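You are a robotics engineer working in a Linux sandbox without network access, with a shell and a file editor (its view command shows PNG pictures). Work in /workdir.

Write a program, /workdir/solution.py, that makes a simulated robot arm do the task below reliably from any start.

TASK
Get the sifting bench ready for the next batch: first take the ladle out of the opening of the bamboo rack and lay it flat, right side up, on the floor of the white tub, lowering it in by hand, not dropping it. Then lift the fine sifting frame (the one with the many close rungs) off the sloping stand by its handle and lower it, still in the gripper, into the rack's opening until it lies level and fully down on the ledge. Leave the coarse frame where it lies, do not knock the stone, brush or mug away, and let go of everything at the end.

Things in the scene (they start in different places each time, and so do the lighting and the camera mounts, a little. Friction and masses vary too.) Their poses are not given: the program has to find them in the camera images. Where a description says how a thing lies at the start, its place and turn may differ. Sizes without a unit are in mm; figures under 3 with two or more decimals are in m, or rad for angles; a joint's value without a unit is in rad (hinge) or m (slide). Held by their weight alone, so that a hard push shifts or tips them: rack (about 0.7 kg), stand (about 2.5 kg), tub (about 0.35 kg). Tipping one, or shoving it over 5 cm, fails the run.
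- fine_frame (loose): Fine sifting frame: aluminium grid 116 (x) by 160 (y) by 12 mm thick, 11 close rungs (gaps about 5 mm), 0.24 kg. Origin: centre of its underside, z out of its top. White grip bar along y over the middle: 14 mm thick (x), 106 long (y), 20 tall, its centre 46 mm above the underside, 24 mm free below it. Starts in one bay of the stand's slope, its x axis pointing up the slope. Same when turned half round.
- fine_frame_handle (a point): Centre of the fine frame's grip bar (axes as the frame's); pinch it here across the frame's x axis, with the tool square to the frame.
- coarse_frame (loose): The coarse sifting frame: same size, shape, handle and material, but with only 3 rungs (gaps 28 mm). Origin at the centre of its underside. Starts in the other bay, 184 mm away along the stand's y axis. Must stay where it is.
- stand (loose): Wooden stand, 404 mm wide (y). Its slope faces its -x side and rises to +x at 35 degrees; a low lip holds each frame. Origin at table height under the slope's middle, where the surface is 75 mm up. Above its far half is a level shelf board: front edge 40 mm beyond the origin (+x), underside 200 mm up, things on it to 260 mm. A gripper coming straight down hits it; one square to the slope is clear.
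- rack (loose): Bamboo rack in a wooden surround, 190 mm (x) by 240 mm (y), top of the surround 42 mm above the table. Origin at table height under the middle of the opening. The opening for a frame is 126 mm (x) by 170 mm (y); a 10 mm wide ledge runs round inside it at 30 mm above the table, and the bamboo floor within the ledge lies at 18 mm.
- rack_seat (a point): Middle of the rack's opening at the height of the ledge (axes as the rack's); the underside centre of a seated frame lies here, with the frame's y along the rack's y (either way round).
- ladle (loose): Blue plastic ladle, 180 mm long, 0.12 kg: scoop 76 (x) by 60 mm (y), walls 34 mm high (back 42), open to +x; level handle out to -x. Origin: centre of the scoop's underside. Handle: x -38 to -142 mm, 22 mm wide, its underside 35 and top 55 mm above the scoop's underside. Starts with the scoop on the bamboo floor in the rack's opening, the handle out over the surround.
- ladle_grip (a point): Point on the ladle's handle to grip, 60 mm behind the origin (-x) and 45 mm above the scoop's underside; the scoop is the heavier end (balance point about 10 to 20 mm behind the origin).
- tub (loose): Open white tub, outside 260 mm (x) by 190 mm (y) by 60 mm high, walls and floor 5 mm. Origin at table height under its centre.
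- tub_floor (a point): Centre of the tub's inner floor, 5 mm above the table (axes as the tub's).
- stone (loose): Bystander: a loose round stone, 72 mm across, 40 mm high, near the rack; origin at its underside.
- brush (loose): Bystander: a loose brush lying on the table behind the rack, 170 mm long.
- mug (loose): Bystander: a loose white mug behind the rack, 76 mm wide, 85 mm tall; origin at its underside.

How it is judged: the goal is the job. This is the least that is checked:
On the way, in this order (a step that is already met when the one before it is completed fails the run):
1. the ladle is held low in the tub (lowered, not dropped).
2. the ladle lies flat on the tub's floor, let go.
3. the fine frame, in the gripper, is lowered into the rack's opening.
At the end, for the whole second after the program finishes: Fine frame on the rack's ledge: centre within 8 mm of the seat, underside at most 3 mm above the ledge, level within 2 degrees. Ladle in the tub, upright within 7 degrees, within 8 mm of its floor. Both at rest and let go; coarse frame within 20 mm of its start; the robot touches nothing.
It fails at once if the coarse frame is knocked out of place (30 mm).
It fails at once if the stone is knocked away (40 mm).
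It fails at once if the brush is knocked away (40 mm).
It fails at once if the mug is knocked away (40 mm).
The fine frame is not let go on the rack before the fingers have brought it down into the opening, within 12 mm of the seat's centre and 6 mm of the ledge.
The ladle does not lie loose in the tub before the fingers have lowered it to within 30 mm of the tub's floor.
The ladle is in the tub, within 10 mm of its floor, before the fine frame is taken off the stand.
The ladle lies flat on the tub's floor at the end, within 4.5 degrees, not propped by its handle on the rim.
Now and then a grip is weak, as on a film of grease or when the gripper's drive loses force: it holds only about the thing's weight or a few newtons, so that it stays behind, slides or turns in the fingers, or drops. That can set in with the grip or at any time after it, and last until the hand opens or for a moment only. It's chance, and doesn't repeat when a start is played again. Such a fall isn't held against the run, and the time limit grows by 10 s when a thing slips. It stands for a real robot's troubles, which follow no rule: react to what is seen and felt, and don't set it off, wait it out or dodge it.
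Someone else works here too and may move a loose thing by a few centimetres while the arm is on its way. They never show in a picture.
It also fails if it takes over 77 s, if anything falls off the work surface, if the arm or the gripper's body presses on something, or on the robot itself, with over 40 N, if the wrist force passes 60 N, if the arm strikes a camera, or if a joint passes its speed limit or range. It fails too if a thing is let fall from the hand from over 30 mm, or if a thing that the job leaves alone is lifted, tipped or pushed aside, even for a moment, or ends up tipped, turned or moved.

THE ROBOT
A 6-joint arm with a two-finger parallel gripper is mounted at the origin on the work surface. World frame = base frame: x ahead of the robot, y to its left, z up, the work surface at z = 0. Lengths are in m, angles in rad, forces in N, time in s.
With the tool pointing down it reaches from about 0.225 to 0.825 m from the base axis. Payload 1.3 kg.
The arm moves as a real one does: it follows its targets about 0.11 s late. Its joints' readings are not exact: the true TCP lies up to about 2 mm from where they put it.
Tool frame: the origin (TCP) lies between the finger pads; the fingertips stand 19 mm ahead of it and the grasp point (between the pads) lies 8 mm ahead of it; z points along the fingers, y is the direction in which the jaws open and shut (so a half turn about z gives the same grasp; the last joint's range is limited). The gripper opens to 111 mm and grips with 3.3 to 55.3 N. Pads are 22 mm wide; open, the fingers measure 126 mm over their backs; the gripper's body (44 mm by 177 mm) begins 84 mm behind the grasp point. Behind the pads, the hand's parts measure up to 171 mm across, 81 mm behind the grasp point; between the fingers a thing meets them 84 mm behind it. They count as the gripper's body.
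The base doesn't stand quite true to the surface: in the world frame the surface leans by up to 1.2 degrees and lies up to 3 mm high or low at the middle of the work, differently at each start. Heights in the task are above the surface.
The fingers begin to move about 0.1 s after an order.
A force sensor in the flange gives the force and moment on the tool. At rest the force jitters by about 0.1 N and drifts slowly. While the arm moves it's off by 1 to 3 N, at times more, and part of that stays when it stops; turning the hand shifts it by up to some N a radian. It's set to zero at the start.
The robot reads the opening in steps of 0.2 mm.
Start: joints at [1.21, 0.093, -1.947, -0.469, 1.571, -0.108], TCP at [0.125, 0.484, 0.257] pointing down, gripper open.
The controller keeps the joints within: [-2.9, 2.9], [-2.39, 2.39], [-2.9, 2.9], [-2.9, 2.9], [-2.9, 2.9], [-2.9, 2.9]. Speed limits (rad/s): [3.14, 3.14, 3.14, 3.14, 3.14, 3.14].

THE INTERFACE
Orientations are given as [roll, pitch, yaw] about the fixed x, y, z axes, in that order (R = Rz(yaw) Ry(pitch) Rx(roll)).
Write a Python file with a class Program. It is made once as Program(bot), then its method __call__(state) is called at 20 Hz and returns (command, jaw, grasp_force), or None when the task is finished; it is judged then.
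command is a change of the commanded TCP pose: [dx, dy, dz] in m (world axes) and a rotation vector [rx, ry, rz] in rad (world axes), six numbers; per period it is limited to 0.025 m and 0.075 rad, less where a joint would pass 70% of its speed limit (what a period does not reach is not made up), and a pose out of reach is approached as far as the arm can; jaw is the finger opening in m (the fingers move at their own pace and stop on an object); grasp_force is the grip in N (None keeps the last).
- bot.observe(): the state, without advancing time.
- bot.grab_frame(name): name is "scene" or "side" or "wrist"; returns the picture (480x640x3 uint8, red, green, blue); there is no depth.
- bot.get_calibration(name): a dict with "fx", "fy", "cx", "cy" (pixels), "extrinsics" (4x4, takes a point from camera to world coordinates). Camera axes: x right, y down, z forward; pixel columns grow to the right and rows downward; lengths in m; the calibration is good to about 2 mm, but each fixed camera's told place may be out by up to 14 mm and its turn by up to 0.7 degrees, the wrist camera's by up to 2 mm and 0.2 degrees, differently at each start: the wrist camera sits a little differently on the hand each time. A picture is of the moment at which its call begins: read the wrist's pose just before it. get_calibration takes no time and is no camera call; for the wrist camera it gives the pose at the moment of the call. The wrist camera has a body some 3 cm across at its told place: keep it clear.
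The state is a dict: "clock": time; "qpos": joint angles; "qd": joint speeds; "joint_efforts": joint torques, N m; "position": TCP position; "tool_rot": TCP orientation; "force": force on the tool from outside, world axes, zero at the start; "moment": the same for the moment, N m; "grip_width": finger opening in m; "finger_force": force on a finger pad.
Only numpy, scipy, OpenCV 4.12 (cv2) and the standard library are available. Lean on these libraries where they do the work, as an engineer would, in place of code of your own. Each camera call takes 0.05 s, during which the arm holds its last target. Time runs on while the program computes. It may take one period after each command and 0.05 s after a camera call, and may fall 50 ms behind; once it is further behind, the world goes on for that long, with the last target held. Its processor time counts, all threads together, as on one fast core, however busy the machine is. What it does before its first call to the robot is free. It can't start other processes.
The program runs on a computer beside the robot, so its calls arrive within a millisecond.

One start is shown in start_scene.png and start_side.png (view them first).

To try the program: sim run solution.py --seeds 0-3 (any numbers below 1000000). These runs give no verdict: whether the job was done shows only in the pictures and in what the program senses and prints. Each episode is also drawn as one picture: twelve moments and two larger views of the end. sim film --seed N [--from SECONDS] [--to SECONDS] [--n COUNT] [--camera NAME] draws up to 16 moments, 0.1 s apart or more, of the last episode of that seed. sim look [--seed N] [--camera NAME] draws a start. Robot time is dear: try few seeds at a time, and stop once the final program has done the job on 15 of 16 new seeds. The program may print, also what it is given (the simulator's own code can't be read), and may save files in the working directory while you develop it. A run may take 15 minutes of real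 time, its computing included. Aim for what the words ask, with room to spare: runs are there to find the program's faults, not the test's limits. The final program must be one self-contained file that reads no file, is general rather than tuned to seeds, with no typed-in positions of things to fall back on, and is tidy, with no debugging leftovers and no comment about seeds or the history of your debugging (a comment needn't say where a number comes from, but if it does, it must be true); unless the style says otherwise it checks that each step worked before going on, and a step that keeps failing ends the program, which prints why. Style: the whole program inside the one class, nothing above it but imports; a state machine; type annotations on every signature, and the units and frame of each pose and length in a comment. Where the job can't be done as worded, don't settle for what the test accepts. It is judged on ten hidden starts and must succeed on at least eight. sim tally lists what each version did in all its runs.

View /workdir/start_scene.png

View /workdir/start_side.png

```bash
cd /workdir; ls -la; sim --help; sim run --help; sim look --help; sim film --help; nproc; python3 -V; python3 -c "import numpy, scipy, cv2; print(numpy.__version__, scipy.__version__, cv2.__version__)"; pip list 2>/dev/null
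```

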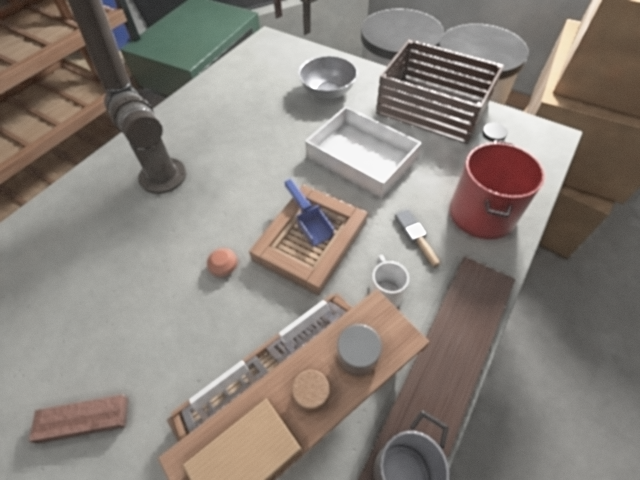

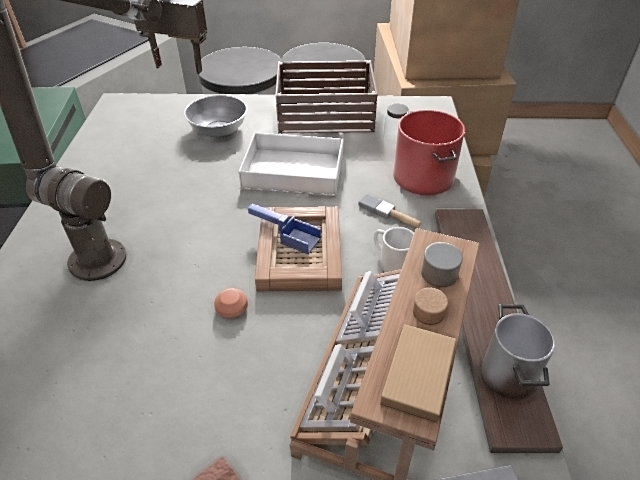

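```text
total 828
drwxr-xr-x  3 agent agent   4096 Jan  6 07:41 .
drwxr-xr-x 23 root  root    4096 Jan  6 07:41 ..
drwxr-xr-x  2 agent agent   4096 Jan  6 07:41 pics
-rw-r--r--  1 agent agent 401672 Jan  1  1970 start_scene.png
-rw-r--r--  1 agent agent 428211 Jan  1  1970 start_side.png
usage: sim [-h] {run,look,film,tally} ...

positional arguments:
  {run,look,film,tally}

options:
  -h, --help            show this help message and exit
usage: sim run [-h] [--seeds SEEDS] [--film] program

positional arguments:
  program

options:
  -h, --help     show this help message and exit
  --seeds SEEDS
  --film
usage: sim look [-h] [--seed SEED] [--camera CAMERA]

options:
  -h, --help       show this help message and exit
  --seed SEED
  --camera CAMERA
usage: sim film [-h] [--seed SEED] [--from START] [--to STOP] [--n N]
                [--camera CAMERA]

options:
  -h, --help       show this help message and exit
  --seed SEED
  --from START
  --to STOP
  --n N
  --camera CAMERA
4
Python 3.13.15
2.3.5 1.16.1 4.12.0
```

```bash
cd /workdir; for s in 0 1 2 3 4 5; do sim look --seed $s; done; sim look --seed 0 --camera wrist; ls pics; sim tally
```

```text
picture: /workdir/pics/look_1.png
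picture: /workdir/pics/look_2.png
picture: /workdir/pics/look_3.png
picture: /workdir/pics/look_4.png
picture: /workdir/pics/look_5.png
picture: /workdir/pics/look_6.png
picture: /workdir/pics/look_7.png
look_1.png
look_2.png
look_3.png
look_4.png
look_5.png
look_6.png
look_7.png
no runs yet
```

```bash
cd /workdir; python3 -c "
import cv2,numpy as np
ims=[cv2.imread(f'pics/look_{i}.png') for i in range(1,8)]
print([i.shape for i in ims])
cv2.imwrite('m.png',np.vstack([np.hstack(ims[0:3]),np.hstack(ims[3:6])]))
"
```

View /workdir/m.png

View /workdir/pics/look_7.png

```text
[(480, 640, 3), (480, 640, 3), (480, 640, 3), (480, 640, 3), (480, 640, 3), (480, 640, 3), (480, 640, 3)]
```

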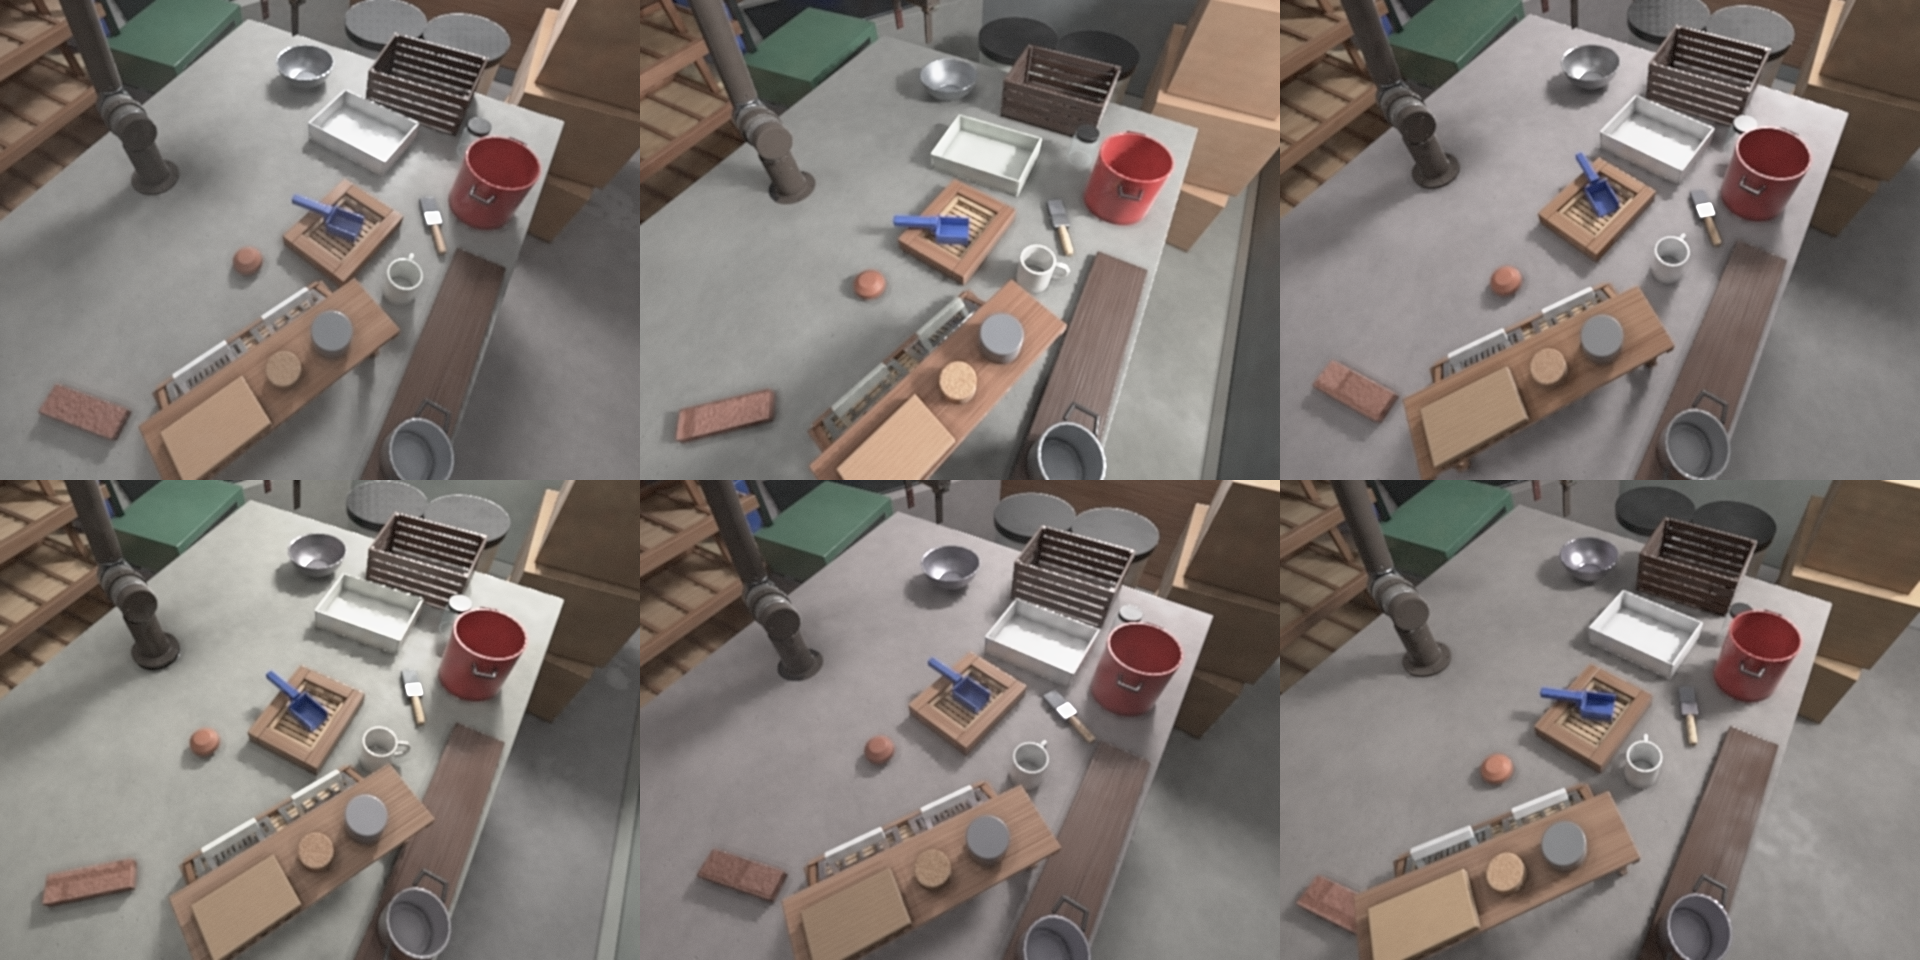

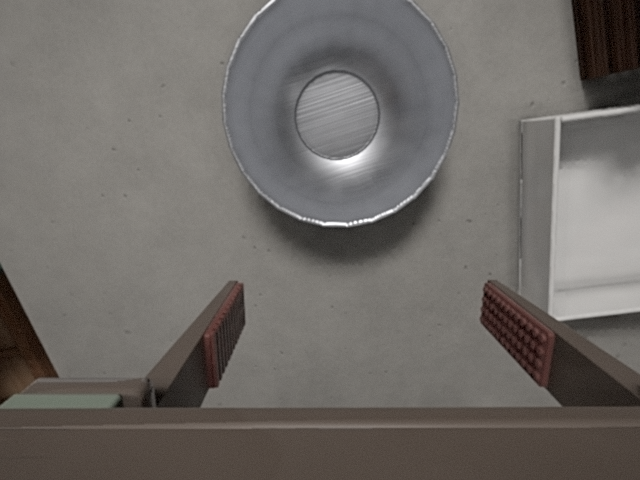

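```bash
cd /workdir; mkdir -p dev data; cat > dev/p0.py <<'E'
import numpy as np, cv2
np.set_printoptions(precision=4,suppress=True,linewidth=150)
class Program:
    def __init__(s,bot):
        s.bot=bot
        print(bot.observe())
        for n in ('scene','side','wrist'):
            print(n,bot.get_calibration(n))
        import os; print(os.getcwd())
    def __call__(s,st):
        return None
E
sim run dev/p0.py --seeds 0; ls pics
```

```text
seed 0: ran (1.3 s)
  peaks (forces smoothed over 0.04 s; joint_speed as a share of its limit): {'wrist_N': 0.57, 'joint_speed': 0.01}
  printed:
    {'clock': 0.0, 'qpos': array([ 1.2111,  0.1044, -1.9482, -0.459 ,  1.5757, -0.1076]), 'qd': array([ 0.0025, -0.0139,  0.0258, -0.0351,  0.0052, -0.0007]), 'joint_efforts': array([ -0.0213, -10.8169,  11.4276,  -1.8602,  -0.0021,   0.0031]), 'position': array([0.1231, 0.4827, 0.2497]), 'tool_rot': array([-3.1342,  0.0222,  1.3187]), 'force': array([0., 0., 0.]), 'moment': array([-0.0001, -0.0011,  0.0006]), 'finger_force': 0.0, 'grip_width': 0.1111}
    scene {'fx': 397.85447805984506, 'fy': 397.85447805984506, 'cx': 322.12930191860397, 'cy': 240.09010422403557, 'extrinsics': array([[ 0.8742,  0.4051, -0.2677,  0.7714],
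           [ 0.4855, -0.7248,  0.4887, -0.4432],
           [ 0.004 , -0.5572, -0.8304,  0.847 ],
           [ 0.    ,  0.    ,  0.    ,  1.    ]])}
    side {'fx': 526.89081856447, 'fy': 526.89081856447, 'cx': 323.62400928690073, 'cy': 235.73038863212474, 'extrinsics': array([[ 1.    , -0.0063,  0.0071,  0.5334],
           [-0.0095, -0.6627,  0.7488, -0.8626],
           [ 0.    , -0.7488, -0.6628,  0.8458],
           [ 0.    ,  0.    ,  0.    ,  1.    ]])}
    wrist {'fx': 373.0037710757512, 'fy': 373.0037710757512, 'cx': 321.90870438836106, 'cy': 243.1709512672551, 'extrinsics': array([[ 0.9685, -0.2379, -0.073 ,  0.1255],
           [-0.2487, -0.9343, -0.2554,  0.5562],
           [-0.0075,  0.2655, -0.9641,  0.3941],
           [ 0.    ,  0.    ,  0.    ,  1.    ]])}
    /workdir
1 run
look_1.png
look_2.png
look_3.png
look_4.png
look_5.png
look_6.png
look_7.png
```

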